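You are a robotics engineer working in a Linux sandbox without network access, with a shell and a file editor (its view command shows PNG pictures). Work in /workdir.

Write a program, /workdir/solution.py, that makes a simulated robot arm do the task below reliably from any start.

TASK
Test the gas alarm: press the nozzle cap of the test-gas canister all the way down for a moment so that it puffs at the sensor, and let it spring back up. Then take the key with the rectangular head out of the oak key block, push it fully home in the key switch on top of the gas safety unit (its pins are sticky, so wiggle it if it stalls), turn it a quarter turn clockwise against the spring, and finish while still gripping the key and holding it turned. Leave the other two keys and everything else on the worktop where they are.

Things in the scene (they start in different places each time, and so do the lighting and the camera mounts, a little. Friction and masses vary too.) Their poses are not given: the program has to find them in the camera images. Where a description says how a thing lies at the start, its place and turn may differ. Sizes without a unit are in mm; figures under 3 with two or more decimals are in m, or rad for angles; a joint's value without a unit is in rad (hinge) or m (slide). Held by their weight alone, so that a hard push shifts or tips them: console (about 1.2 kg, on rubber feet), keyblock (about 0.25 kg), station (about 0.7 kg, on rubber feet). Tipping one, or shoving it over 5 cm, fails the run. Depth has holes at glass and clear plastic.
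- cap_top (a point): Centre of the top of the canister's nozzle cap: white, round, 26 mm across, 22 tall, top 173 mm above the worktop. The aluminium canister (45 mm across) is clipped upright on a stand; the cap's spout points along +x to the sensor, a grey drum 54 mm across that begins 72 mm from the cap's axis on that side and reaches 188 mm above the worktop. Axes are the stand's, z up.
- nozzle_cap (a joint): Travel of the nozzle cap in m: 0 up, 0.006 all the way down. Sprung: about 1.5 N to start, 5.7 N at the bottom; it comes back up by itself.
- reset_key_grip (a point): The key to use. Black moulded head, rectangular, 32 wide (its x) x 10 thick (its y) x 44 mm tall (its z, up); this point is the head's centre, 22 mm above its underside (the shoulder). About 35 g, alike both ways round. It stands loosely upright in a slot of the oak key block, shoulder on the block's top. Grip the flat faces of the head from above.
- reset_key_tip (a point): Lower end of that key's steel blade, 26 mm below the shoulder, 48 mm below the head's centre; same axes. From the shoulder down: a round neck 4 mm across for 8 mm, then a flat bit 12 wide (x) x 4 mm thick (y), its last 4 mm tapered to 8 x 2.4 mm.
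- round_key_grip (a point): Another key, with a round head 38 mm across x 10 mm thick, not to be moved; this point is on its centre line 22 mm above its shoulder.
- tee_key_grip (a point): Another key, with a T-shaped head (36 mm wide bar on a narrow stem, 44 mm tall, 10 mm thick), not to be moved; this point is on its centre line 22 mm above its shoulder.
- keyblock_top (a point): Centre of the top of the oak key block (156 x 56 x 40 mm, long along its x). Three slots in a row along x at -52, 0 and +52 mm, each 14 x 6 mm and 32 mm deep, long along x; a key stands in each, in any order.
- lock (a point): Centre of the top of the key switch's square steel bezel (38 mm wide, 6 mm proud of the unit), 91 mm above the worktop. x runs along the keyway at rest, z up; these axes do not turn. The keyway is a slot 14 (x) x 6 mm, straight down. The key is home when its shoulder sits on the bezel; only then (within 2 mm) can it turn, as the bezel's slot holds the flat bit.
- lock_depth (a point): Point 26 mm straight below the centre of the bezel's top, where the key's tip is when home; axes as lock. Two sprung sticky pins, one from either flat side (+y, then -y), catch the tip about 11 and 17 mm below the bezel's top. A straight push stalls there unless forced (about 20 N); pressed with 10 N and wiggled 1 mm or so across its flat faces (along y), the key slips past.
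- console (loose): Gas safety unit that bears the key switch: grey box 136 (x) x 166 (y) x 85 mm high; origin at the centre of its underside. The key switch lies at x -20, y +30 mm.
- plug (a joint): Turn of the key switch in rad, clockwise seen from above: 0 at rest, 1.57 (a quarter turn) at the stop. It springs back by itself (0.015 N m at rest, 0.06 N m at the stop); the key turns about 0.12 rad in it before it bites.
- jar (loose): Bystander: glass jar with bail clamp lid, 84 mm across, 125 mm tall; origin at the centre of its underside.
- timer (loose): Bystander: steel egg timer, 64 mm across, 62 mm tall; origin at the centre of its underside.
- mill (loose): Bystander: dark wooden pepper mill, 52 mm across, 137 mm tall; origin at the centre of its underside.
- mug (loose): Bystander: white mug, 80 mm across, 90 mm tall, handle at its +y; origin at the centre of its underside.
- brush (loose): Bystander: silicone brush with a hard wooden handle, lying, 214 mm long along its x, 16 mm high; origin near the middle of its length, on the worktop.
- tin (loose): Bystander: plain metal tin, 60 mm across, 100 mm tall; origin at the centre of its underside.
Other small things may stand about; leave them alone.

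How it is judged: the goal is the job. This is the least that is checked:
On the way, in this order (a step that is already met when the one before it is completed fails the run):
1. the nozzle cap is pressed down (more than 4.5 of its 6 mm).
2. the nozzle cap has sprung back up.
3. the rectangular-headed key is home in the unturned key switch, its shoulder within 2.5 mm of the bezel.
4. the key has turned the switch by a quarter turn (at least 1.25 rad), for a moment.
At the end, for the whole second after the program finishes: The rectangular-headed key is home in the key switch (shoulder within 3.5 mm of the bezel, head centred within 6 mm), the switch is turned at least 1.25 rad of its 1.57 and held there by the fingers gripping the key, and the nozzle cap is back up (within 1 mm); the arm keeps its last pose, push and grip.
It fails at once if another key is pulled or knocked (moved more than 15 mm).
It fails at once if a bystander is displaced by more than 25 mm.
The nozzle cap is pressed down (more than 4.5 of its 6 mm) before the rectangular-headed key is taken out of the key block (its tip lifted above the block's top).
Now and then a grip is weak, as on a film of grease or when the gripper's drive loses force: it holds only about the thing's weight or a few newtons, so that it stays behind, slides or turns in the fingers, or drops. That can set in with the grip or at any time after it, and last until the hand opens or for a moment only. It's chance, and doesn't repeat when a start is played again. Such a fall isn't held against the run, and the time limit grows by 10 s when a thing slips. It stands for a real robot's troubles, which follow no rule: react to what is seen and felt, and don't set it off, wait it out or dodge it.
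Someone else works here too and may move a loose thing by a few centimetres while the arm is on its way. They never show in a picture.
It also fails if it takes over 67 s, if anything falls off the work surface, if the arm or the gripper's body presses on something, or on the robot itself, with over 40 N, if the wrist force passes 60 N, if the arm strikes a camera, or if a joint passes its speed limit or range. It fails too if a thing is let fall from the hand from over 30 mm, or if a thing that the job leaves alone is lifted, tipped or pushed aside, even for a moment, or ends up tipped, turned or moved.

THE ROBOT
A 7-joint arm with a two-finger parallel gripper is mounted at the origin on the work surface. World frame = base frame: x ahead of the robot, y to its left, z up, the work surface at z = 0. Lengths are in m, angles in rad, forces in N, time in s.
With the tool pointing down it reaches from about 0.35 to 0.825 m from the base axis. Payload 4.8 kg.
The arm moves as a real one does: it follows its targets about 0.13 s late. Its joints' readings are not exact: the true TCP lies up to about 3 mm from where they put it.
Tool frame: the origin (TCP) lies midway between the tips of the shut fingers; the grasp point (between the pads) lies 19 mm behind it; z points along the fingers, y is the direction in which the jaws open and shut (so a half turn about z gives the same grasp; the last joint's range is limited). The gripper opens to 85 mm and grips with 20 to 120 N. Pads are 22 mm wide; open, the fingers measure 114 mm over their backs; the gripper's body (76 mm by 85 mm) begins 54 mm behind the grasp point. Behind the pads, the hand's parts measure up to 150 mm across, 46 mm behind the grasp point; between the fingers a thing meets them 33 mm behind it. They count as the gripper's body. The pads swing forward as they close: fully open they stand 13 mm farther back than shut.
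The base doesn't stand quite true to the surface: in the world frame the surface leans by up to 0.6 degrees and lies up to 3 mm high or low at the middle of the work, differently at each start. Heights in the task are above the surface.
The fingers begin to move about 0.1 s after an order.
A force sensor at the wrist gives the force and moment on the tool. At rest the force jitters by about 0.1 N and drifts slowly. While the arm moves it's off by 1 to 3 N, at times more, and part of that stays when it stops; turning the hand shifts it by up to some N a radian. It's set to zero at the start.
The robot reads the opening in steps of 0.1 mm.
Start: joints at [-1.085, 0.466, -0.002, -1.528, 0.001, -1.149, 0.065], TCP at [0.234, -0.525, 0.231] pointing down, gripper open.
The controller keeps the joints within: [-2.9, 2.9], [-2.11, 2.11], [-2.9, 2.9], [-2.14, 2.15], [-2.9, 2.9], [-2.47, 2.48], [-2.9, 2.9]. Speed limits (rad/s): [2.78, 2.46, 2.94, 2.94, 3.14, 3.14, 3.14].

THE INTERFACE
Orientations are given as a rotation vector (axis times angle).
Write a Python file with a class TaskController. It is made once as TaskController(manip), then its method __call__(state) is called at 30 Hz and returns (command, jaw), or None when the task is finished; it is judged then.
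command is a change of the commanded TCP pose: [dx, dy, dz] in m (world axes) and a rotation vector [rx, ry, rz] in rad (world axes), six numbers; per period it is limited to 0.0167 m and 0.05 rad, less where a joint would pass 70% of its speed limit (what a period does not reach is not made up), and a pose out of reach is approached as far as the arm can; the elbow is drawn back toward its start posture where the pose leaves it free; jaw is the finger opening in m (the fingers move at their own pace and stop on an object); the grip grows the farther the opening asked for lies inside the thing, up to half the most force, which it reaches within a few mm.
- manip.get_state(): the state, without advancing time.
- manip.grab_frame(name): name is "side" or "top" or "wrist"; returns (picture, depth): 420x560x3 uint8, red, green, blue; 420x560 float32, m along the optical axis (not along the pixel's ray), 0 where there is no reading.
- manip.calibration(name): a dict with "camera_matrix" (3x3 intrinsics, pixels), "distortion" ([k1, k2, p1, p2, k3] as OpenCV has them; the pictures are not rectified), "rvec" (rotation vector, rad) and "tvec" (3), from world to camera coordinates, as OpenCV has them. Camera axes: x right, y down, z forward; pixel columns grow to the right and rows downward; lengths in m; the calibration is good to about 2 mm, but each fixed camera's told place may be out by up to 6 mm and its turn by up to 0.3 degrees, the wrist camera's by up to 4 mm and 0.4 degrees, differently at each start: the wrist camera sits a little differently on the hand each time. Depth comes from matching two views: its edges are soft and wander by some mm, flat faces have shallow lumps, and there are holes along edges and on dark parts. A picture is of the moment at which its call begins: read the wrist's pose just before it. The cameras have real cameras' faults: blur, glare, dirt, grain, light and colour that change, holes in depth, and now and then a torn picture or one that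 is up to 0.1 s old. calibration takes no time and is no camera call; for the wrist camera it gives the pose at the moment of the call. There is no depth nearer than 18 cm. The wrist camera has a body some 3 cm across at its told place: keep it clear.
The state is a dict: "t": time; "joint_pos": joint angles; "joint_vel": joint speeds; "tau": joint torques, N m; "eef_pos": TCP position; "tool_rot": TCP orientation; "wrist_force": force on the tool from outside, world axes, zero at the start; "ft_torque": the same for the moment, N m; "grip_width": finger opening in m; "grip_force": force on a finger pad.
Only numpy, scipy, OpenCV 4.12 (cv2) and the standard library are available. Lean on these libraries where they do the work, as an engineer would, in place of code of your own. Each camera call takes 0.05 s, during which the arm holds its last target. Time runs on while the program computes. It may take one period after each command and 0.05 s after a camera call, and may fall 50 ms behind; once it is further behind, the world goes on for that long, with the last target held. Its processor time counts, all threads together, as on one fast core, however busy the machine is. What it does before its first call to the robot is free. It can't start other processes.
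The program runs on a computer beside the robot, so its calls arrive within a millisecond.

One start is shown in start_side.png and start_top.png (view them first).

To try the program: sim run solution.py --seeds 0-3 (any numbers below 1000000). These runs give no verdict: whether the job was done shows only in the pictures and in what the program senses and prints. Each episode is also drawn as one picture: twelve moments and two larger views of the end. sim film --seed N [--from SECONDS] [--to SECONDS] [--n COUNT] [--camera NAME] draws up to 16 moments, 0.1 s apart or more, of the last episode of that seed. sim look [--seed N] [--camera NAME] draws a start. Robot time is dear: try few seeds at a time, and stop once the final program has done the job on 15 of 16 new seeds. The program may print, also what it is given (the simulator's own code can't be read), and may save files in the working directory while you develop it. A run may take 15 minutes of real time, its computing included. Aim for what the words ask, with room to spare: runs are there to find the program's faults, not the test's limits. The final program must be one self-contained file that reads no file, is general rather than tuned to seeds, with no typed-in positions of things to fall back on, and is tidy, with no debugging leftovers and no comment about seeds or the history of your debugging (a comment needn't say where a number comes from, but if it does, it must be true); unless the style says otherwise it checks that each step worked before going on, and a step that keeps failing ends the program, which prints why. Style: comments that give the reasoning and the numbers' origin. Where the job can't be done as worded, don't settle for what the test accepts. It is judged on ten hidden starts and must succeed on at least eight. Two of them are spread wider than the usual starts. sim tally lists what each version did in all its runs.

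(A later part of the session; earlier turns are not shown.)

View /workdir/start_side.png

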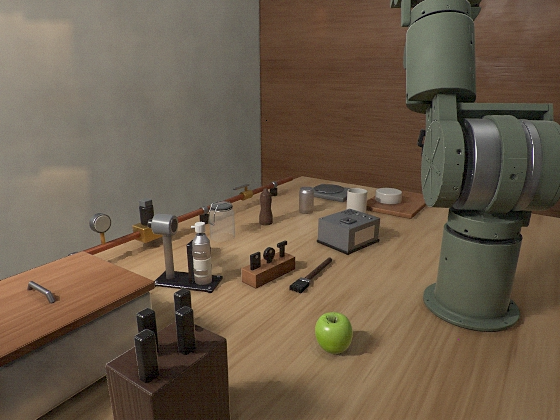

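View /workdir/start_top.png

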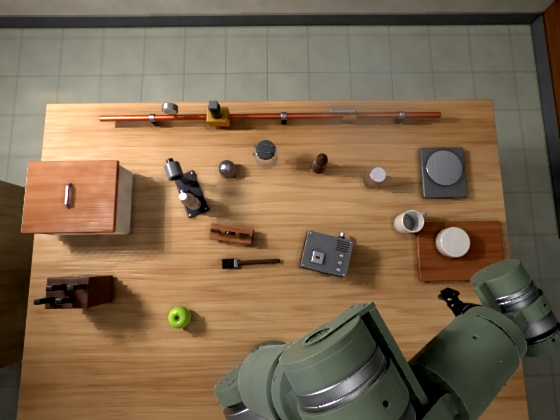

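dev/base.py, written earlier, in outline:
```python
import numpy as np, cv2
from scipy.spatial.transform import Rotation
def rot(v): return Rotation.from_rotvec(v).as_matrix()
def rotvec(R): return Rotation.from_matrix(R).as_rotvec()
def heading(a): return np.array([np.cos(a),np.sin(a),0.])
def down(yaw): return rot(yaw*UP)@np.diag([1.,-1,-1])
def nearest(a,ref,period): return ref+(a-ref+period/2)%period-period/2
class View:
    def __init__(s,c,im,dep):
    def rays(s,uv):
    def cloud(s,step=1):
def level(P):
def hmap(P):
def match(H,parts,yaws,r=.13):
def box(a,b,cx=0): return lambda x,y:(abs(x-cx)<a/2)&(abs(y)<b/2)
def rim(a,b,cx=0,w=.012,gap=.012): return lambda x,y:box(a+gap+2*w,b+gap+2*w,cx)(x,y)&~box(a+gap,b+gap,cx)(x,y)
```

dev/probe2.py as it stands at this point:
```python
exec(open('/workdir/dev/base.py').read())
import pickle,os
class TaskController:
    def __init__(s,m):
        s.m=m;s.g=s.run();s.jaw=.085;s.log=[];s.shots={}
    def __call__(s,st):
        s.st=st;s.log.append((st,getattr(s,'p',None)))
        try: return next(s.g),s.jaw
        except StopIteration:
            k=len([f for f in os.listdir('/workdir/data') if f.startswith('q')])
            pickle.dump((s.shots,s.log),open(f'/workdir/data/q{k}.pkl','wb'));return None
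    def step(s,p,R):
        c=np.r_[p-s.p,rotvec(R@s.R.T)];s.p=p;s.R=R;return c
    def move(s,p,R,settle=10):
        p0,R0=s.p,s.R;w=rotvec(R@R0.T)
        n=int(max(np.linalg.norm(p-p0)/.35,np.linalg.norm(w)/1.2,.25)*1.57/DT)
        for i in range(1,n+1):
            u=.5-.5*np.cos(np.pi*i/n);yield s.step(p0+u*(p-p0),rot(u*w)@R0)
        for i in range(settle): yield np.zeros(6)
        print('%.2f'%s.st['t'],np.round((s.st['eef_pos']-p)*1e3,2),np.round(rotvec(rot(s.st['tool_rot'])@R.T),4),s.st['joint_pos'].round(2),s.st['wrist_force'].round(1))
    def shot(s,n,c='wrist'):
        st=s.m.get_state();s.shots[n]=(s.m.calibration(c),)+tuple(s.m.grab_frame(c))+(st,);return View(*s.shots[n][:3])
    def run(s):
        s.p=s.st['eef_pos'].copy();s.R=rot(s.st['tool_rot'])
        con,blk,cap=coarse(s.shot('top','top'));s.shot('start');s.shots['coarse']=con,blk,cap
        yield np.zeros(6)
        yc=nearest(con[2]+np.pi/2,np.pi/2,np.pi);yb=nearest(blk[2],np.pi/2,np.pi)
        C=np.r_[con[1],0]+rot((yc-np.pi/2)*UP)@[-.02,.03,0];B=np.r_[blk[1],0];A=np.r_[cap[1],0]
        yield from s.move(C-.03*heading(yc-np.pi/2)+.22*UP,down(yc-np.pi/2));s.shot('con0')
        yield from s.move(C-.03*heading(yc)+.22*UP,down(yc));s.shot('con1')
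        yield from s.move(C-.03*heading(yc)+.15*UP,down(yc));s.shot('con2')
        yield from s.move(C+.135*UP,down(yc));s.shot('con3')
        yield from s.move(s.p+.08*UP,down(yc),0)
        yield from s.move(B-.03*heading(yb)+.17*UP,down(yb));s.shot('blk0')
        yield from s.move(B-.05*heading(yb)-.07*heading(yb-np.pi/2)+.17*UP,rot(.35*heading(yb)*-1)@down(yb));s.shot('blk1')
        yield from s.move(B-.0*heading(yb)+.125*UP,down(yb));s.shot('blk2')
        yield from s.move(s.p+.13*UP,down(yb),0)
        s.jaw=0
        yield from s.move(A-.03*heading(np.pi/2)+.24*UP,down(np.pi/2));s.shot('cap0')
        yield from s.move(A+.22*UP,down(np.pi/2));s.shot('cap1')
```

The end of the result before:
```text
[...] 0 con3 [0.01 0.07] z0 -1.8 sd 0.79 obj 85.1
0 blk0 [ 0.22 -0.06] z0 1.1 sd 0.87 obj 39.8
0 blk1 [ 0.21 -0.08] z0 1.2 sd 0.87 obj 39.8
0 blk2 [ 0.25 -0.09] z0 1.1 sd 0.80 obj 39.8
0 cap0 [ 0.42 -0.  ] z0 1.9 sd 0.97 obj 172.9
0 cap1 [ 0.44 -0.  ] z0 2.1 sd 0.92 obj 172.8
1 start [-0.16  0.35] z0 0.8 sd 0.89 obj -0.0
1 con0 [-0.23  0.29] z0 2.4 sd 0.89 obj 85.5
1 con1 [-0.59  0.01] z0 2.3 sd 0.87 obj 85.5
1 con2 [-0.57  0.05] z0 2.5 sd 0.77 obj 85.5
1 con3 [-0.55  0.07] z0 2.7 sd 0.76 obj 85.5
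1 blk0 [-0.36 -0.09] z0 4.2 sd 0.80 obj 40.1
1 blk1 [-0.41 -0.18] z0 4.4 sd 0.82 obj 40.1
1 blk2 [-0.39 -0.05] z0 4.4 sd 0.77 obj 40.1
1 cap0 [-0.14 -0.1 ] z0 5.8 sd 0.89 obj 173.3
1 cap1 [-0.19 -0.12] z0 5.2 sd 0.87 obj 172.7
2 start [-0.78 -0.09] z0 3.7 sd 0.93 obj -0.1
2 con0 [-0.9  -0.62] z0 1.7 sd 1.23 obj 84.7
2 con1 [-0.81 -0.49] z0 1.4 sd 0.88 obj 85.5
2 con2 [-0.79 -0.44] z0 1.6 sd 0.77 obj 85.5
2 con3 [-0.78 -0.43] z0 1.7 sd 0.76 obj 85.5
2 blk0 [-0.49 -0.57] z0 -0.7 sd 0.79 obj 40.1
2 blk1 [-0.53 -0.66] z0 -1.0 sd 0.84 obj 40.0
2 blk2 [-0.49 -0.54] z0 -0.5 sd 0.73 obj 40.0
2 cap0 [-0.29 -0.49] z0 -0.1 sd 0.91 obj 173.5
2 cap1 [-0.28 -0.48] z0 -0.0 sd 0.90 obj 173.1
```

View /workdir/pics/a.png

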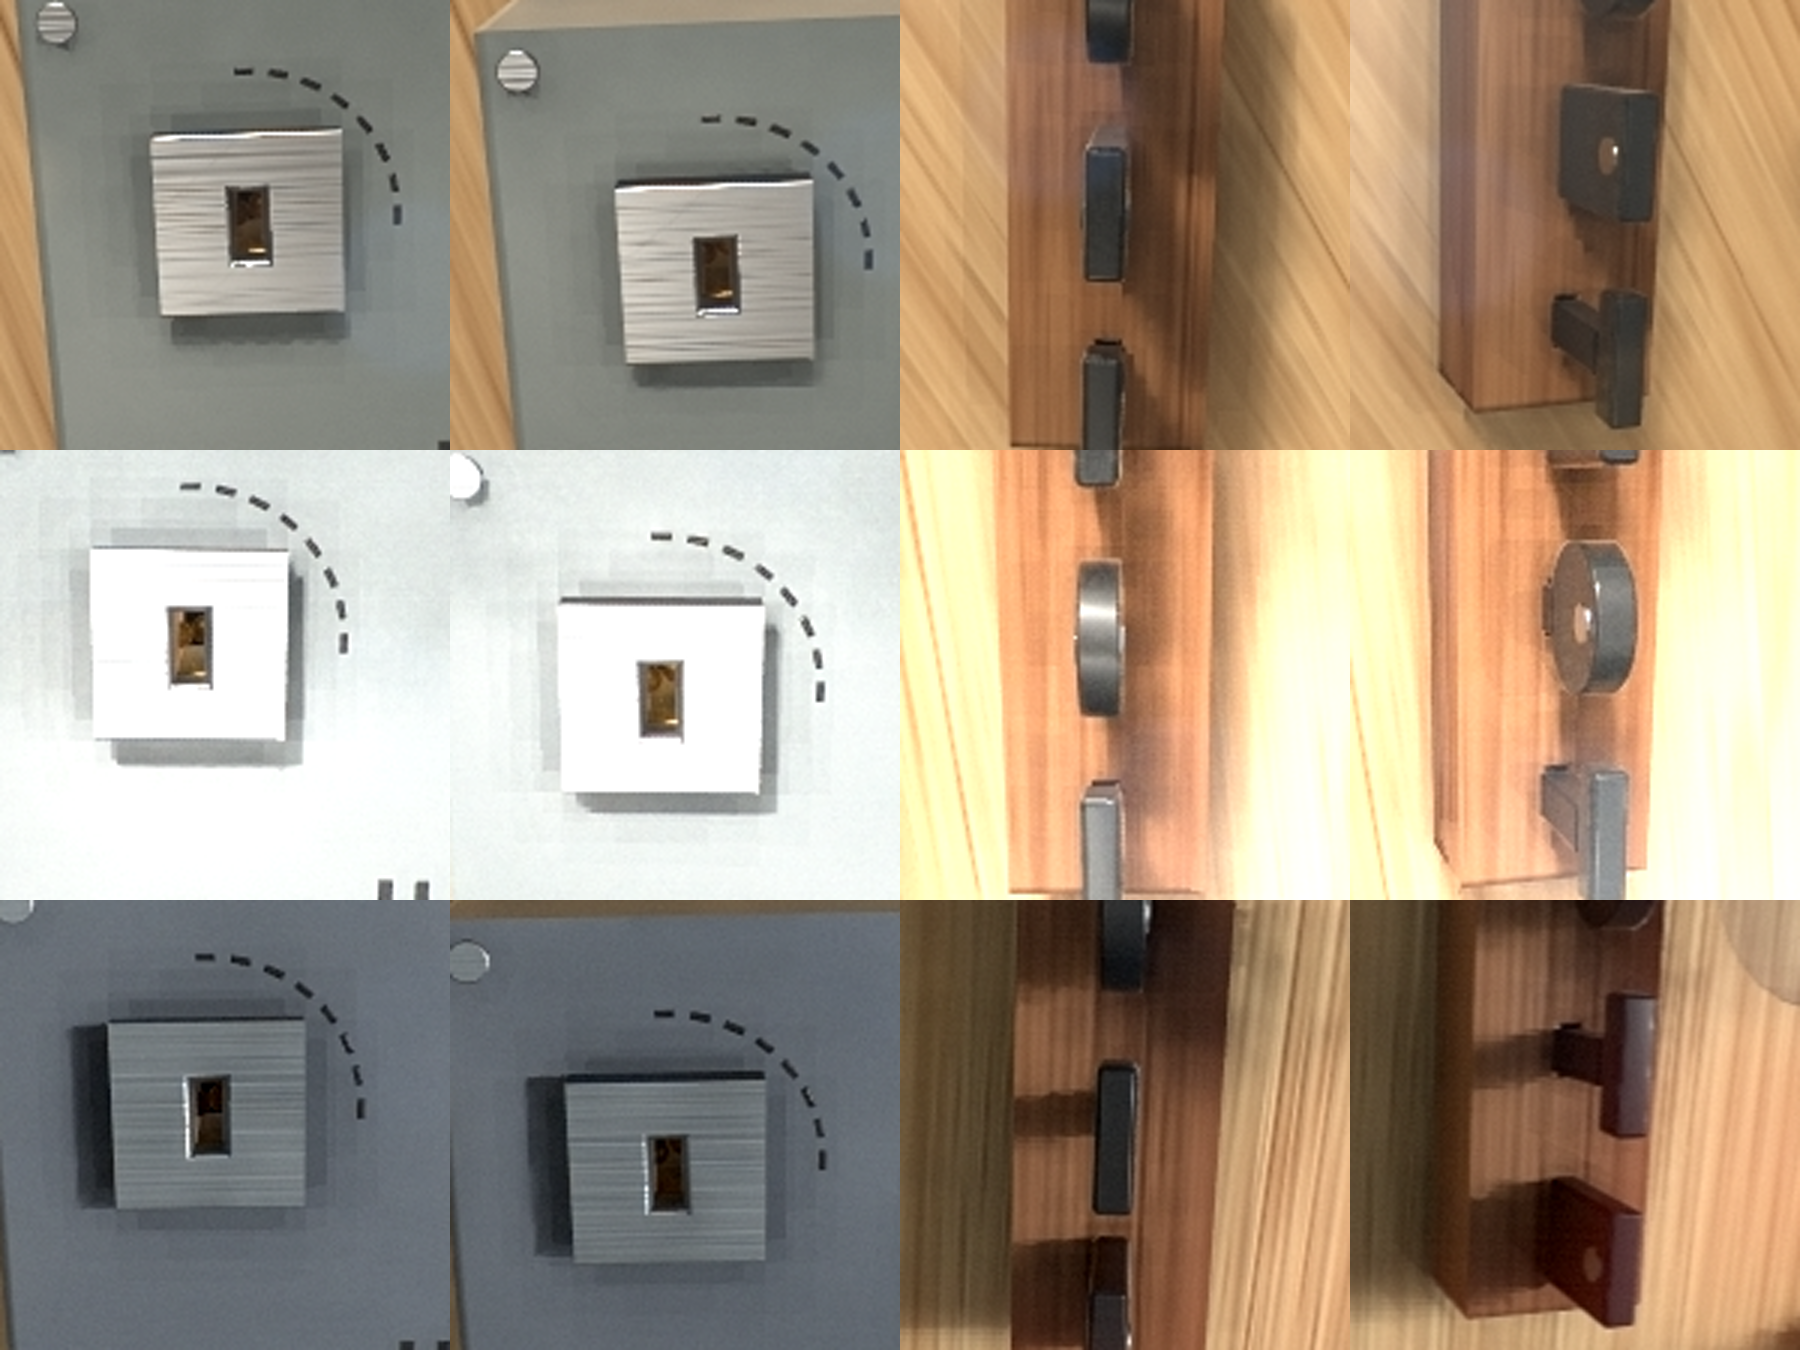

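```bash
cd /workdir; python3 - <<'E'
s=open('dev/probe2.py').read()
s=s[:s.index("        yield from s.move(C-.03*heading(yc-np")].replace("'q'","'r'").replace("/q{","/r{")
s+='''        s.jaw=0
        yield from s.move(C-.03*heading(yc)+.2*UP,down(yc),45)
        yield from s.move(C-.04*heading(yc)+.11*UP,down(yc),45)
        p=s.p.copy();y=heading(yc+np.pi/2)
        for f in (1.5,3):
            for i in range(40): yield s.step(p+y*.0015*np.sin(2*np.pi*f*i*DT),s.R)
        yield s.step(p,s.R)
        f0=s.st['wrist_force'][2]
        while s.st['wrist_force'][2]-f0<8: yield s.step(s.p-UP*.015*DT,s.R)
        for i in range(45): yield np.zeros(6)
        p=s.p.copy()
        for i in range(30): yield s.step(p+y*.0015*np.sin(2*np.pi*1.5*i*DT),s.R)
        yield from s.move(s.p+.02*UP,s.R,20)
        s.shots['y']=y
'''
open('dev/probe3.py','w').write(s)
E
sim run dev/probe3.py --seeds 3
cat > dev/t3.py <<'E'
import sys,pickle;sys.path.insert(0,'dev')
from base import *
np.set_printoptions(precision=2,suppress=True,linewidth=150)
S,L=pickle.load(open(f'data/r0.pkl','rb'));y=S['y'];M=np.array([np.cross(y,UP),y,UP]);p0=L[-1][1]
for i,(st,p) in enumerate(L):
    if p is not None and st['t']>3 and i%2: print('%.2f'%st['t'],M@(p-p0)*1e3,M@(st['eef_pos']-p0)*1e3,M@st['wrist_force'])
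E
python3 dev/t3.py
```

```text
seed 3: stopped at 14.30 s: the force at the wrist passed 60 N (14.3 s, 0.75 s of it while the program computed)
  peaks (forces smoothed over 0.04 s; joint_speed as a share of its limit): {'wrist_N': 60.59, 'joint_speed': 0.23}; upsets: ['console was moved 25 mm at 2.9 s']
  printed:
    5.65 [ 0.14 -0.42  0.64] [ 0.0014 -0.0003 -0.    ] [-0.48  0.6   0.26 -1.38 -0.16 -1.18 -1.56] [-0.3 -0.1 -0.3]
    7.55 [ 0.35 -0.47  0.91] [ 0.0011 -0.0012 -0.    ] [-0.42  0.71  0.15 -1.42 -0.11 -1.01 -1.61] [-0.4 -0.3 -0.5]
seed 3 drawn, picture: /workdir/pics/film_10_3.png
1 run
Traceback (most recent call last):
  File "/workdir/dev/t3.py", line 4, in <module>
    S,L=pickle.load(open(f'data/r0.pkl','rb'));y=S['y'];M=np.array([np.cross(y,UP),y,UP]);p0=L[-1][1]
                    ~~~~^^^^^^^^^^^^^^^^^^^^^
FileNotFoundError: [Errno 2] No such file or directory: 'data/r0.pkl'
```

```bash
cd /workdir; python3 - <<'E'
s=open('dev/probe3.py').read()
s=s[:s.index("        while s.st['wrist_force'][2]-f0<8")]
s+='''        s.shots['y']=y
        while s.st['wrist_force'][2]-f0<2: yield s.step(s.p-UP*.008*DT,s.R)
        p=s.p.copy()
        for i in range(120):
            f=s.st['wrist_force'][2]-f0
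            if f>35: break
            p[2]+=np.clip((f-10)*.0004,-.005,.01)*DT
            yield s.step(p+(i>60)*y*.0012*np.sin(2*np.pi*1.5*i*DT),s.R)
        yield from s.move(s.p+.02*UP,s.R,20)
'''
s=s.replace("        try: return next","        if len(s.log)%15==0: pickle.dump(({'y':s.shots.get('y')},s.log),open('/workdir/data/r0.pkl','wb'))\n        try: return next")
open('dev/probe3.py','w').write(s)
E
sim run dev/probe3.py --seeds 3;python3 dev/t3.py
```

```text
seed 3: ran (19.92 s, 0.49 s of it while the program computed)
  peaks (forces smoothed over 0.04 s; joint_speed as a share of its limit): {'wrist_N': 23.46, 'joint_speed': 0.23}; upsets: ['console was moved 25 mm at 2.6 s']
  printed:
    5.39 [ 0.14 -0.42  0.64] [ 0.0014 -0.0003 -0.    ] [-0.48  0.6   0.26 -1.38 -0.16 -1.18 -1.56] [-0.6 -0.2 -0.3]
    7.29 [ 0.35 -0.47  0.91] [ 0.0011 -0.0012 -0.    ] [-0.42  0.71  0.15 -1.42 -0.11 -1.01 -1.61] [-0.5 -0.5 -0.3]
    18.62 [ 1.18 -0.67  3.01] [-0.0005 -0.0037 -0.0002] [-0.37  0.74  0.06 -1.39 -0.05 -1.01 -1.66] [-0.1 -0.4 -0.3]
seed 3 drawn, picture: /workdir/pics/film_11_3.png
1 run
3.02 [-48.52  51.29 100.79] [-63.51  67.7  104.18] [-1.04  0.39  0.01]
3.09 [-40.3   44.13 100.08] [-54.4   59.79 103.39] [-1.28  3.12 -0.71]
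3.16 [-32.6   37.43  99.42] [-45.74  52.27 102.61] [ 0.21  1.41 -0.85]
3.23 [-25.46  31.23  98.81] [-37.58  45.2  101.86] [-1.16  0.17 -0.18]
3.29 [-18.92  25.53  98.25] [-29.95  38.58 101.15] [-0.51  0.28 -0.94]
3.36 [-12.98  20.36  97.74] [-22.88  32.44 100.48] [-1.62  0.22 -1.  ]
3.42 [-7.69 15.76 97.29] [-16.4   26.81  99.87] [0.02 1.43 0.35]
3.49 [-3.05 11.73 96.89] [-10.54  21.71  99.33] [-0.54  0.47  0.18]
3.56 [ 0.9   8.29 96.55] [-5.32 17.17 98.84] [0.13 1.05 0.24]
3.62 [ 4.16  5.45 96.27] [-0.76 13.2  98.41] [-0.8   0.05 -0.22]
3.69 [ 6.71  3.24 96.05] [ 3.57  9.66 98.07] [ 0.04 -0.22  0.16]
3.76 [ 8.53  1.65 95.9 ] [ 7.84  6.5  98.01] [ 0.03  0.34 -0.06]
3.83 [ 9.63  0.69 95.8 ] [10.77  3.27 98.1 ] [ 0.54 -0.33 -0.31]
3.89 [10.    0.37 95.77] [11.1   1.01 97.93] [ 0.16  0.21 -0.2 ]
3.96 [10.    0.37 95.77] [ 9.68  0.02 97.42] [-0.32  0.1   0.07]
4.03 [10.    0.37 95.77] [ 7.87 -0.1  96.86] [-0.93 -0.12 -0.23]
4.09 [10.    0.37 95.77] [ 7.91  0.24 96.34] [-0.34  0.5   0.06]
4.16 [10.    0.37 95.77] [ 8.48  0.43 96.26] [-0.3   0.18 -0.36]
4.22 [10.    0.37 95.77] [ 8.71  0.32 96.59] [-0.19  0.1  -0.11]
4.29 [10.    0.37 95.77] [ 8.92  0.12 96.97] [-0.25  0.04 -0.01]
4.36 [10.    0.37 95.77] [ 9.12 -0.   97.17] [-0.64  0.32 -0.19]
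4.42 [10.    0.37 95.77] [ 9.24 -0.03 97.14] [-0.35  0.51 -0.04]
4.49 [10.    0.37 95.77] [ 9.34  0.03 96.93] [-0.28  0.52 -0.01]
4.56 [10.    0.37 95.77] [ 9.43  0.1  96.67] [-0.33  0.54 -0.2 ]
4.62 [10.    0.37 95.77] [ 9.49  0.16 96.44] [-0.31  0.6  -0.07]
4.69 [10.    0.37 95.77] [ 9.54  0.18 96.31] [-0.24  0.42 -0.12]
4.76 [10.    0.37 95.77] [ 9.56  0.18 96.28] [-0.19  0.53 -0.26]
4.83 [10.    0.37 95.77] [ 9.58  0.17 96.33] [-0.2   0.55 -0.15]
4.89 [10.    0.37 95.77] [ 9.58  0.15 96.41] [-0.07  0.45 -0.17]
4.96 [10.    0.37 95.77] [ 9.59  0.13 96.48] [-0.32  0.54 -0.17]
5.03 [10.    0.37 95.77] [ 9.59  0.11 96.53] [-0.3   0.45 -0.25]
5.09 [10.    0.37 95.77] [ 9.6   0.12 96.53] [-0.35  0.45 -0.15]
5.16 [10.    0.37 95.77] [ 9.61  0.12 96.51] [-0.4   0.44 -0.23]
5.22 [10.    0.37 95.77] [ 9.61  0.14 96.47] [-0.37  0.5  -0.23]
5.29 [10.    0.37 95.77] [ 9.62  0.14 96.44] [-0.23  0.44 -0.31]
5.36 [10.    0.37 95.77] [ 9.62  0.15 96.42] [-0.26  0.44 -0.29]
5.42 [ 9.83  0.37 94.24] [ 9.62  0.14 96.41] [-0.19  0.53 -0.26]
5.49 [ 8.54  0.37 82.59] [ 9.53  0.44 96.08] [-0.26 -0.18  0.1 ]
5.56 [ 6.29  0.37 62.42] [ 8.68 -0.79 93.85] [-0.11  0.63  0.17]
5.62 [ 3.71  0.37 39.13] [ 6.49 -6.79 86.46] [-0.24 -0.58  2.49]
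5.69 [ 1.46  0.37 18.95] [ 4.11 -8.99 70.33] [0.27 0.49 2.48]
5.76 [0.17 0.37 7.31] [ 2.15 -7.4  48.1 ] [-0.28 -0.06  1.06]
5.83 [-0.    0.37  5.77] [ 0.83 -3.56 25.91] [-0.71 -0.36 -1.97]
5.89 [-0.    0.37  5.77] [0.14 0.21 9.8 ] [ 0.48  1.81 -1.59]
5.96 [-0.    0.37  5.77] [-0.17  1.64  2.11] [-0.25  0.3  -1.78]
6.03 [-0.    0.37  5.77] [-0.58  0.96  1.49] [-0.47  0.33 -0.25]
6.09 [-0.    0.37  5.77] [-0.6   0.14  3.27] [-0.39  0.34 -0.42]
6.16 [-0.    0.37  5.77] [-0.36 -0.56  5.82] [-0.87  0.37 -0.22]
6.22 [-0.    0.37  5.77] [-0.49 -1.    8.06] [-0.46  0.85 -0.21]
6.29 [-0.    0.37  5.77] [-0.6  -0.99  9.2 ] [-0.21  0.4   0.09]
6.36 [-0.    0.37  5.77] [-0.55 -0.57  9.27] [-0.12  0.25 -0.44]
6.42 [-0.    0.37  5.77] [-0.49 -0.15  9.29] [-0.36  0.16 -0.31]
6.49 [-0.    0.37  5.77] [-0.45  0.28  9.3 ] [-0.38  0.28 -0.23]
6.56 [-0.    0.37  5.77] [-0.39  0.74  9.26] [-0.23  0.35  0.06]
6.62 [-0.    0.37  5.77] [-0.29  1.35  8.72] [0.2  0.24 0.21]
6.69 [-0.    0.37  5.77] [-0.14  2.14  7.64] [ 0.19  0.47 -0.34]
6.76 [-0.    0.37  5.77] [0.   2.73 6.41] [ 0.14  0.29 -0.27]
6.83 [-0.    0.37  5.77] [-0.02  2.35  5.76] [-0.4   0.54 -0.53]
6.89 [-0.    0.37  5.77] [-0.14  1.6   5.56] [-0.43  0.23 -0.7 ]
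6.96 [-0.    0.37  5.77] [-0.24  0.99  5.6 ] [-0.14  0.39 -0.29]
7.03 [-0.    0.37  5.77] [-0.29  0.64  5.76] [-0.58  0.22 -0.37]
7.09 [-0.    0.37  5.77] [-0.32  0.43  6.02] [-0.4   0.12 -0.09]
7.16 [-0.    0.37  5.77] [-0.35  0.25  6.31] [-0.53  0.35 -0.29]
7.22 [-0.    0.37  5.77] [-0.37  0.08  6.56] [-0.24  0.11 -0.28]
7.29 [-0.    0.37  5.77] [-0.38 -0.06  6.68] [-0.57  0.41 -0.34]
7.36 [-0.    0.83  5.77] [-0.4  -0.14  6.68] [-0.42  0.39 -0.4 ]
7.42 [-0.    1.58  5.77] [-0.38  0.03  6.55] [-0.23  0.28 -0.27]
7.49 [0.   1.87 5.77] [-0.4   0.41  6.51] [-0.46  0.22 -0.24]
7.56 [-0.    1.58  5.77] [-0.5   0.78  6.56] [-0.5   0.15 -0.39]
7.62 [-0.    0.83  5.77] [-0.56  1.08  6.6 ] [-0.39  0.19 -0.4 ]
7.69 [ 0.   -0.09  5.77] [-0.47  1.3   6.6 ] [-0.53  0.35 -0.25]
7.76 [ 0.   -0.84  5.77] [-0.32  0.86  6.56] [-0.43  0.75 -0.29]
7.83 [-0.   -1.13  5.77] [-0.28 -0.63  6.69] [-0.88  0.43 -0.04]
7.89 [ 0.   -0.84  5.77] [-0.33 -2.13  6.66] [-0.58  0.25  0.36]
7.96 [ 0.   -0.09  5.77] [-0.36 -2.66  6.27] [-0.42  0.17 -0.01]
8.03 [-0.    0.83  5.77] [-0.41 -2.27  5.89] [-0.32  0.58 -0.12]
8.09 [-0.    1.58  5.77] [-0.57 -1.93  5.95] [-0.3   0.32 -0.1 ]
8.16 [0.   1.87 5.77] [-0.75 -1.58  6.01] [-0.51  0.48 -0.39]
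8.22 [-0.    1.58  5.77] [-0.86 -1.29  6.06] [-0.45  0.47 -0.39]
8.29 [-0.    0.83  5.77] [-0.85 -1.07  6.1 ] [-0.36  0.44 -0.23]
8.36 [ 0.   -0.09  5.77] [-0.72 -0.94  6.13] [-0.44  0.26 -0.28]
8.43 [ 0.   -0.84  5.77] [-0.51 -0.87  6.14] [-0.67  0.21 -0.24]
8.49 [-0.   -1.13  5.77] [-0.28 -0.81  6.15] [-0.52 -0.17 -0.49]
8.56 [ 0.   -0.84  5.77] [-0.06  0.03  6.18] [-0.25  0.06 -0.49]
8.62 [ 0.   -0.09  5.77] [0.   0.45 6.2 ] [-0.17  0.24 -0.37]
8.69 [-0.    1.25  5.77] [-0.07  0.68  6.24] [-0.12  0.26 -0.29]
8.76 [0.   1.8  5.77] [-0.24  0.99  6.29] [-0.11  0.39 -0.37]
8.82 [-0.    0.37  5.77] [-0.45  1.3   6.35] [-0.29  0.61 -0.39]
8.89 [-0.   -1.06  5.77] [-0.54  1.47  6.39] [-0.29  0.28 -0.37]
8.96 [-0.   -0.51  5.77] [-0.35  1.23  6.54] [-0.22  0.1  -0.5 ]
9.03 [-0.    1.25  5.77] [-0.12  0.19  7.03] [-0.02 -0.32 -0.16]
9.09 [0.   1.8  5.77] [-0.08  0.12  7.18] [-0.08  0.26 -0.4 ]
9.16 [-0.    0.37  5.77] [-0.38  0.45  7.25] [-0.34  0.28 -0.24]
9.22 [-0.   -1.06  5.77] [-0.67  0.66  7.3 ] [-0.4   0.4  -0.16]
9.29 [-0.   -0.51  5.77] [-0.55  0.41  7.06] [-0.49  0.74 -0.05]
9.36 [-0.    1.25  5.77] [-0.38 -0.49  6.83] [-0.26  0.37 -0.09]
9.43 [0.   1.8  5.77] [-0.14 -0.34  6.41] [-0.32  0.57 -0.54]
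9.49 [-0.    0.37  5.77] [-0.31 -0.03  6.46] [-0.48  0.39 -0.16]
9.56 [-0.   -1.06  5.77] [-0.68  0.17  6.55] [-0.74  0.25  0.09]
9.62 [-0.   -0.51  5.77] [-0.54  0.2   6.42] [-0.28  0.58 -0.16]
9.69 [-0.    1.25  5.77] [-0.32 -0.15  6.25] [-0.44  0.12 -0.04]
9.76 [0.   1.8  5.77] [-0.18 -0.06  6.18] [-0.25  0.15  0.16]
9.82 [-0.    0.37  5.77] [-0.24  0.24  6.2 ] [-0.33  0.28 -0.13]
9.89 [-0.   -1.06  5.77] [-0.58  0.43  6.27] [-0.55  0.29 -0.15]
9.96 [-0.   -0.51  5.77] [-0.47  0.34  6.27] [-0.4   0.47 -0.35]
10.03 [-0.    0.37  5.51] [-0.35 -0.33  6.41] [-0.14  0.35 -0.26]
10.09 [-0.    0.37  4.97] [-0.34 -0.41  6.42] [-0.25  0.33 -0.37]
10.16 [-0.    0.37  4.44] [-0.27 -0.21  6.38] [-0.28  0.31 -0.34]
10.22 [-0.    0.37  3.91] [-0.38  0.03  6.21] [-0.41  0.19 -0.06]
10.29 [-0.    0.37  3.37] [-0.5   0.31  5.8 ] [-0.85  0.2   0.06]
10.36 [-0.    0.37  2.84] [-0.44  0.63  5.16] [-0.64  0.5  -0.31]
10.43 [-0.    0.37  2.31] [-0.34  0.97  4.43] [-0.66  0.8  -0.57]
10.49 [-0.    0.37  1.77] [-0.3   1.31  3.71] [-0.49  1.23  0.1 ]
10.56 [-0.    0.37  1.24] [-0.36  0.75  3.08] [-0.02  0.35 -0.21]
10.62 [-0.    0.37  0.71] [-0.41  0.32  2.57] [-0.52  0.36 -0.74]
10.69 [-0.    0.37  0.17] [-0.45  0.01  2.14] [-0.38  0.35 -0.26]
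10.76 [-0.    0.37 -0.36] [-0.48 -0.3   1.76] [-0.28  0.28 -0.59]
10.82 [-0.    0.37 -0.89] [-0.51 -0.55  1.38] [-0.18  0.57 -0.11]
10.89 [-0.    0.37 -1.43] [-0.54 -0.76  0.96] [-0.38  0.36 -0.36]
10.96 [-0.    0.37 -1.96] [-0.55 -0.93  0.5 ] [-0.3   0.52 -0.11]
11.03 [-0.    0.37 -2.49] [-0.57 -1.07 -0.  ] [-0.36  0.43 -0.08]
11.09 [-0.    0.37 -3.03] [-0.58 -1.19 -0.52] [-0.39  0.39 -0.51]
11.16 [-0.    0.37 -3.56] [-0.6  -1.3  -1.03] [-0.28  0.37 -0.39]
11.22 [-0.    0.37 -4.09] [-0.62 -1.41 -1.53] [-0.27  0.46  0.01]
11.29 [-0.    0.37 -4.63] [-0.63 -1.53 -2.01] [-0.4   0.59 -0.46]
11.36 [-0.    0.37 -5.16] [-0.65 -1.64 -2.48] [-0.23  0.43 -0.14]
11.43 [-0.    0.37 -5.69] [-0.61 -1.39 -3.16] [-0.36  0.26 -0.28]
11.49 [-0.    0.37 -6.23] [-0.5  -0.69 -4.09] [-0.48  0.73 -0.37]
11.56 [-0.    0.37 -6.76] [-0.43 -0.17 -4.92] [-0.25  0.55 -0.21]
11.62 [-0.    0.37 -7.29] [-0.4   0.02 -5.58] [-0.21  0.32 -0.42]
11.69 [-0.    0.37 -7.83] [-0.4   0.02 -6.13] [-0.17  0.36 -0.29]
11.76 [-0.    0.37 -8.36] [-0.41 -0.01 -6.65] [-0.35  0.31 -0.38]
11.82 [-0.    0.37 -8.89] [-0.4   0.01 -7.19] [-0.36  0.35 -0.47]
11.89 [-0.    0.37 -9.43] [-0.4   0.05 -7.75] [-0.19  0.03 -0.22]
11.96 [-0.    0.37 -9.96] [-0.39  0.09 -8.3 ] [ 0.01  0.24 -0.56]
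12.03 [ -0.     0.37 -10.49] [-0.39  0.11 -8.84] [-0.4   0.29 -0.31]
12.09 [ -0.     0.37 -11.03] [-0.39  0.12 -9.38] [-0.33  0.22 -0.28]
12.16 [ -0.     0.37 -11.56] [-0.38  0.13 -9.92] [-0.39  0.25 -0.39]
12.22 [ -0.     0.37 -12.09] [ -0.38   0.13 -10.46] [-0.37  0.52  0.01]
12.29 [ -0.     0.37 -12.63] [ -0.38   0.14 -10.99] [-0.27  0.4   0.03]
12.36 [ -0.     0.37 -13.16] [ -0.39   0.14 -11.53] [-0.32  0.16 -0.25]
12.43 [ -0.     0.37 -13.69] [ -0.39   0.14 -12.07] [-0.46  0.24 -0.24]
12.49 [ -0.     0.37 -14.23] [ -0.38   0.15 -12.6 ] [-0.31  0.12 -0.25]
12.56 [ -0.     0.37 -14.76] [ -0.38   0.14 -13.13] [-0.2   0.12 -0.14]
12.62 [ -0.     0.37 -15.29] [ -0.38   0.15 -13.67] [-0.5   0.28 -0.39]
12.69 [ -0.     0.37 -15.83] [ -0.39   0.14 -14.2 ] [-0.19  0.41 -0.09]
12.76 [ -0.     0.37 -16.36] [ -0.38   0.15 -14.74] [-0.47  0.38 -0.32]
12.82 [ -0.     0.37 -16.89] [ -0.38   0.14 -15.26] [-0.4   0.45 -0.28]
12.89 [ -0.     0.37 -17.43] [ -0.38   0.15 -15.8 ] [-0.31  0.16 -0.43]
12.96 [ -0.     0.37 -17.96] [ -0.38   0.15 -16.33] [-0.21  0.08 -0.19]
13.03 [ -0.     0.37 -18.49] [ -0.38   0.15 -16.87] [-0.24  0.12 -0.13]
13.09 [ -0.     0.37 -19.03] [ -0.38   0.15 -17.4 ] [-0.22  0.48 -0.19]
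13.16 [ -0.     0.37 -19.56] [ -0.38   0.15 -17.94] [-0.27  0.36 -0.39]
13.22 [ -0.     0.37 -20.09] [ -0.38   0.15 -18.47] [-0.4   0.51 -0.13]
13.29 [ -0.     0.37 -20.63] [ -0.38   0.15 -19.  ] [-0.72  0.56 -0.21]
13.36 [ -0.     0.37 -21.16] [ -0.39   0.15 -19.54] [-0.36  0.31 -0.02]
13.43 [ -0.     0.37 -21.69] [ -0.38   0.15 -20.07] [-0.47  0.43  0.03]
13.49 [ -0.     0.37 -22.23] [ -0.38   0.15 -20.6 ] [-0.07  0.01 -0.27]
13.56 [ -0.     0.37 -22.76] [ -0.38   0.15 -21.14] [-0.4   0.46 -0.74]
13.62 [ -0.     0.37 -23.11] [ -0.43   0.1  -21.5 ] [ 1.35  2.21 17.18]
13.69 [ -0.     0.37 -22.81] [ -0.46   0.09 -21.56] [ 3.09  3.28 24.09]
13.76 [ -0.     0.37 -22.42] [ -0.45   0.09 -21.55] [ 2.62  3.04 22.84]
13.82 [ -0.     0.37 -22.07] [ -0.45   0.1  -21.54] [ 2.52  2.44 21.79]
13.89 [ -0.     0.37 -21.74] [ -0.45   0.11 -21.53] [ 2.64  2.12 20.99]
13.96 [ -0.     0.37 -21.44] [ -0.45   0.12 -21.53] [ 2.83  1.83 20.35]
14.03 [ -0.     0.37 -21.15] [ -0.45   0.12 -21.53] [ 2.78  1.58 19.73]
14.09 [ -0.     0.37 -20.88] [ -0.41   0.13 -21.52] [ 0.29  1.32 19.54]
14.16 [ -0.     0.37 -20.6 ] [ -0.43   0.18 -21.52] [ 1.46 -0.66 19.17]
14.22 [ -0.     0.37 -20.35] [ -0.42   0.19 -21.52] [ 1.05 -1.51 19.03]
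14.29 [ -0.     0.37 -20.09] [ -0.43   0.2  -21.52] [ 1.27 -1.72 18.84]
14.36 [ -0.     0.37 -19.83] [ -0.43   0.21 -21.52] [ 1.31 -2.02 18.88]
14.43 [ -0.     0.37 -19.58] [ -0.43   0.22 -21.52] [ 1.51 -2.64 18.64]
14.49 [ -0.     0.37 -19.33] [ -0.43   0.23 -21.52] [ 1.64 -3.07 18.6 ]
14.56 [ -0.     0.37 -19.09] [ -0.44   0.24 -21.52] [ 1.65 -3.42 18.32]
14.62 [ -0.     0.37 -18.85] [ -0.43   0.25 -21.52] [ 1.74 -3.78 18.36]
14.69 [ -0.     0.37 -18.61] [ -0.44   0.26 -21.52] [ 1.87 -4.11 18.31]
14.76 [ -0.     0.37 -18.37] [ -0.44   0.27 -21.51] [ 1.98 -4.48 18.14]
14.82 [ -0.     0.37 -18.14] [ -0.4    0.27 -21.51] [-0.3  -4.67 17.53]
14.89 [ -0.     0.37 -17.93] [ -0.39   0.29 -21.49] [-0.57 -5.52 15.63]
14.96 [ -0.     0.37 -17.77] [ -0.38   0.3  -21.48] [-0.93 -6.07 14.3 ]
15.03 [ -0.     0.37 -17.64] [ -0.39   0.31 -21.48] [-1.11 -6.24 13.76]
15.09 [ -0.     0.37 -17.53] [ -0.39   0.31 -21.47] [-0.99 -6.54 13.45]
15.16 [ -0.     0.37 -17.42] [ -0.39   0.31 -21.47] [-0.97 -6.7  13.17]
15.22 [ -0.     0.37 -17.32] [ -0.39   0.32 -21.46] [-0.87 -6.7  12.77]
15.29 [ -0.     0.37 -17.23] [ -0.39   0.33 -21.46] [-0.84 -6.87 12.51]
15.36 [ -0.     0.37 -17.15] [ -0.39   0.33 -21.46] [-0.74 -6.81 12.17]
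15.43 [ -0.     0.37 -17.08] [ -0.39   0.34 -21.46] [-0.58 -7.   11.79]
15.49 [ -0.     0.37 -17.02] [ -0.39   0.35 -21.45] [-0.67 -6.95 11.36]
15.56 [ -0.     0.37 -16.96] [ -0.39   0.36 -21.45] [-0.54 -7.13 11.21]
15.62 [ -0.     0.37 -16.92] [ -0.39   0.36 -21.45] [-0.47 -7.22 10.92]
15.69 [ -0.     1.08 -16.88] [ -0.39   0.37 -21.44] [-0.48 -7.24 10.59]
15.76 [ -0.     1.51 -16.84] [ -0.36   0.42 -21.44] [-2.1  -8.69 10.89]
15.82 [ -0.     1.51 -16.8 ] [ -0.38   0.48 -21.43] [ -1.41 -10.02  10.54]
15.89 [ -0.     1.08 -16.78] [ -0.37   0.54 -21.44] [-1.22 -8.76 10.52]
15.96 [ -0.     0.37 -16.75] [ -0.36   0.54 -21.43] [-1.77 -8.73 10.28]
16.02 [  0.    -0.33 -16.72] [ -0.36   0.54 -21.43] [-1.8  -8.67 10.31]
16.09 [  0.    -0.77 -16.7 ] [ -0.36   0.54 -21.43] [-1.71 -8.72 10.32]
16.16 [  0.    -0.77 -16.67] [ -0.34   0.71 -21.44] [-1.13 -8.51 10.53]
16.23 [  0.    -0.33 -16.64] [ -0.31   1.09 -21.43] [-1.43 -8.49 10.37]
16.29 [ -0.     0.37 -16.61] [ -0.31   1.1  -21.43] [-1.45 -8.74 10.41]
16.36 [ -0.     1.08 -16.58] [ -0.31   1.1  -21.43] [-1.46 -8.74 10.41]
16.43 [ -0.     1.51 -16.55] [ -0.31   1.1  -21.43] [-1.49 -8.71 10.29]
16.49 [ -0.     1.51 -16.53] [ -0.31   1.1  -21.43] [-1.45 -8.73 10.33]
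16.56 [ -0.     1.08 -16.53] [ -0.34   1.2  -21.39] [ 0.69 -4.32  4.41]
16.62 [ -0.     0.37 -16.67] [ -0.31   1.26 -21.38] [-1.26 -3.85  4.2 ]
16.69 [  0.    -0.33 -16.81] [ -0.29   1.69 -21.38] [-1.06 -3.63  4.12]
16.76 [  0.    -0.77 -16.95] [ -0.19   2.84 -21.37] [-0.82 -3.7   3.92]
16.82 [  0.    -0.77 -17.09] [ -0.13   3.56 -21.37] [-0.65 -3.41  3.16]
16.89 [  0.    -0.33 -17.31] [ -0.14   3.82 -20.98] [-0.1   0.9  -0.64]
16.96 [ -0.     0.37 -17.57] [ -0.27   2.97 -20.11] [0.06 0.21 0.06]
17.02 [ -0.     1.08 -17.82] [ -0.37   2.33 -19.15] [-0.36  0.06 -0.13]
17.09 [ -0.     1.51 -18.07] [ -0.26   1.91 -18.14] [0.18 0.31 0.12]
17.16 [ -0.     1.51 -18.32] [ -0.01   1.45 -17.12] [ 0.11  0.11 -0.64]
17.23 [ -0.     1.08 -18.58] [  0.16   1.14 -16.42] [-0.21  0.02 -0.21]
17.29 [ -0.     0.37 -18.83] [  0.21   1.09 -16.29] [-0.2   0.19 -0.48]
17.36 [  0.    -0.33 -19.09] [  0.21   1.08 -16.29] [-0.22  0.28 -0.27]
17.43 [  0.    -0.77 -19.35] [  0.21   1.08 -16.28] [-0.27  0.32 -0.27]
17.49 [  0.    -0.77 -19.61] [  0.18   0.77 -16.24] [-0.1   0.48 -0.96]
17.56 [  0.    -0.33 -19.87] [  0.04  -0.36 -15.92] [-0.32  0.57 -0.09]
17.62 [  0.     0.   -19.59] [ -0.05  -1.12 -16.07] [-0.47  0.31 -0.18]
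17.69 [  0.     0.   -16.55] [ -0.02  -1.08 -16.74] [-0.37  0.06  0.04]
17.76 [  0.     0.   -11.42] [ -0.01  -0.99 -16.98] [-0.19  0.08 -0.1 ]
17.82 [ 0.    0.   -5.85] [ -0.03  -0.96 -16.66] [ 0.27  0.25 -0.78]
17.89 [ 0.    0.   -1.59] [  0.     0.82 -14.72] [-0.14  1.19 -0.98]
17.96 [0. 0. 0.] [ -0.18   1.11 -10.49] [-0.49  0.89 -0.63]
18.02 [0. 0. 0.] [-0.49  0.04 -5.13] [-0.87  0.21  0.41]
18.09 [0. 0. 0.] [-0.76 -1.19 -0.52] [-0.29  1.    0.55]
18.16 [0. 0. 0.] [-0.89 -1.71  2.21] [-1.04 -0.25  0.22]
18.23 [0. 0. 0.] [-0.92 -1.74  3.11] [-0.41 -0.09  0.14]
18.29 [0. 0. 0.] [-0.76 -1.57  3.08] [-0.13  0.01  0.07]
18.36 [0. 0. 0.] [-0.43 -1.46  3.01] [-0.1   0.11 -0.24]
18.43 [0. 0. 0.] [-0.41 -1.4   3.01] [-0.43  0.16 -0.26]
18.49 [0. 0. 0.] [-0.41 -1.35  3.01] [-0.5  -0.02 -0.21]
18.56 [0. 0. 0.] [-0.41 -1.32  3.01] [-0.38  0.03 -0.35]
```

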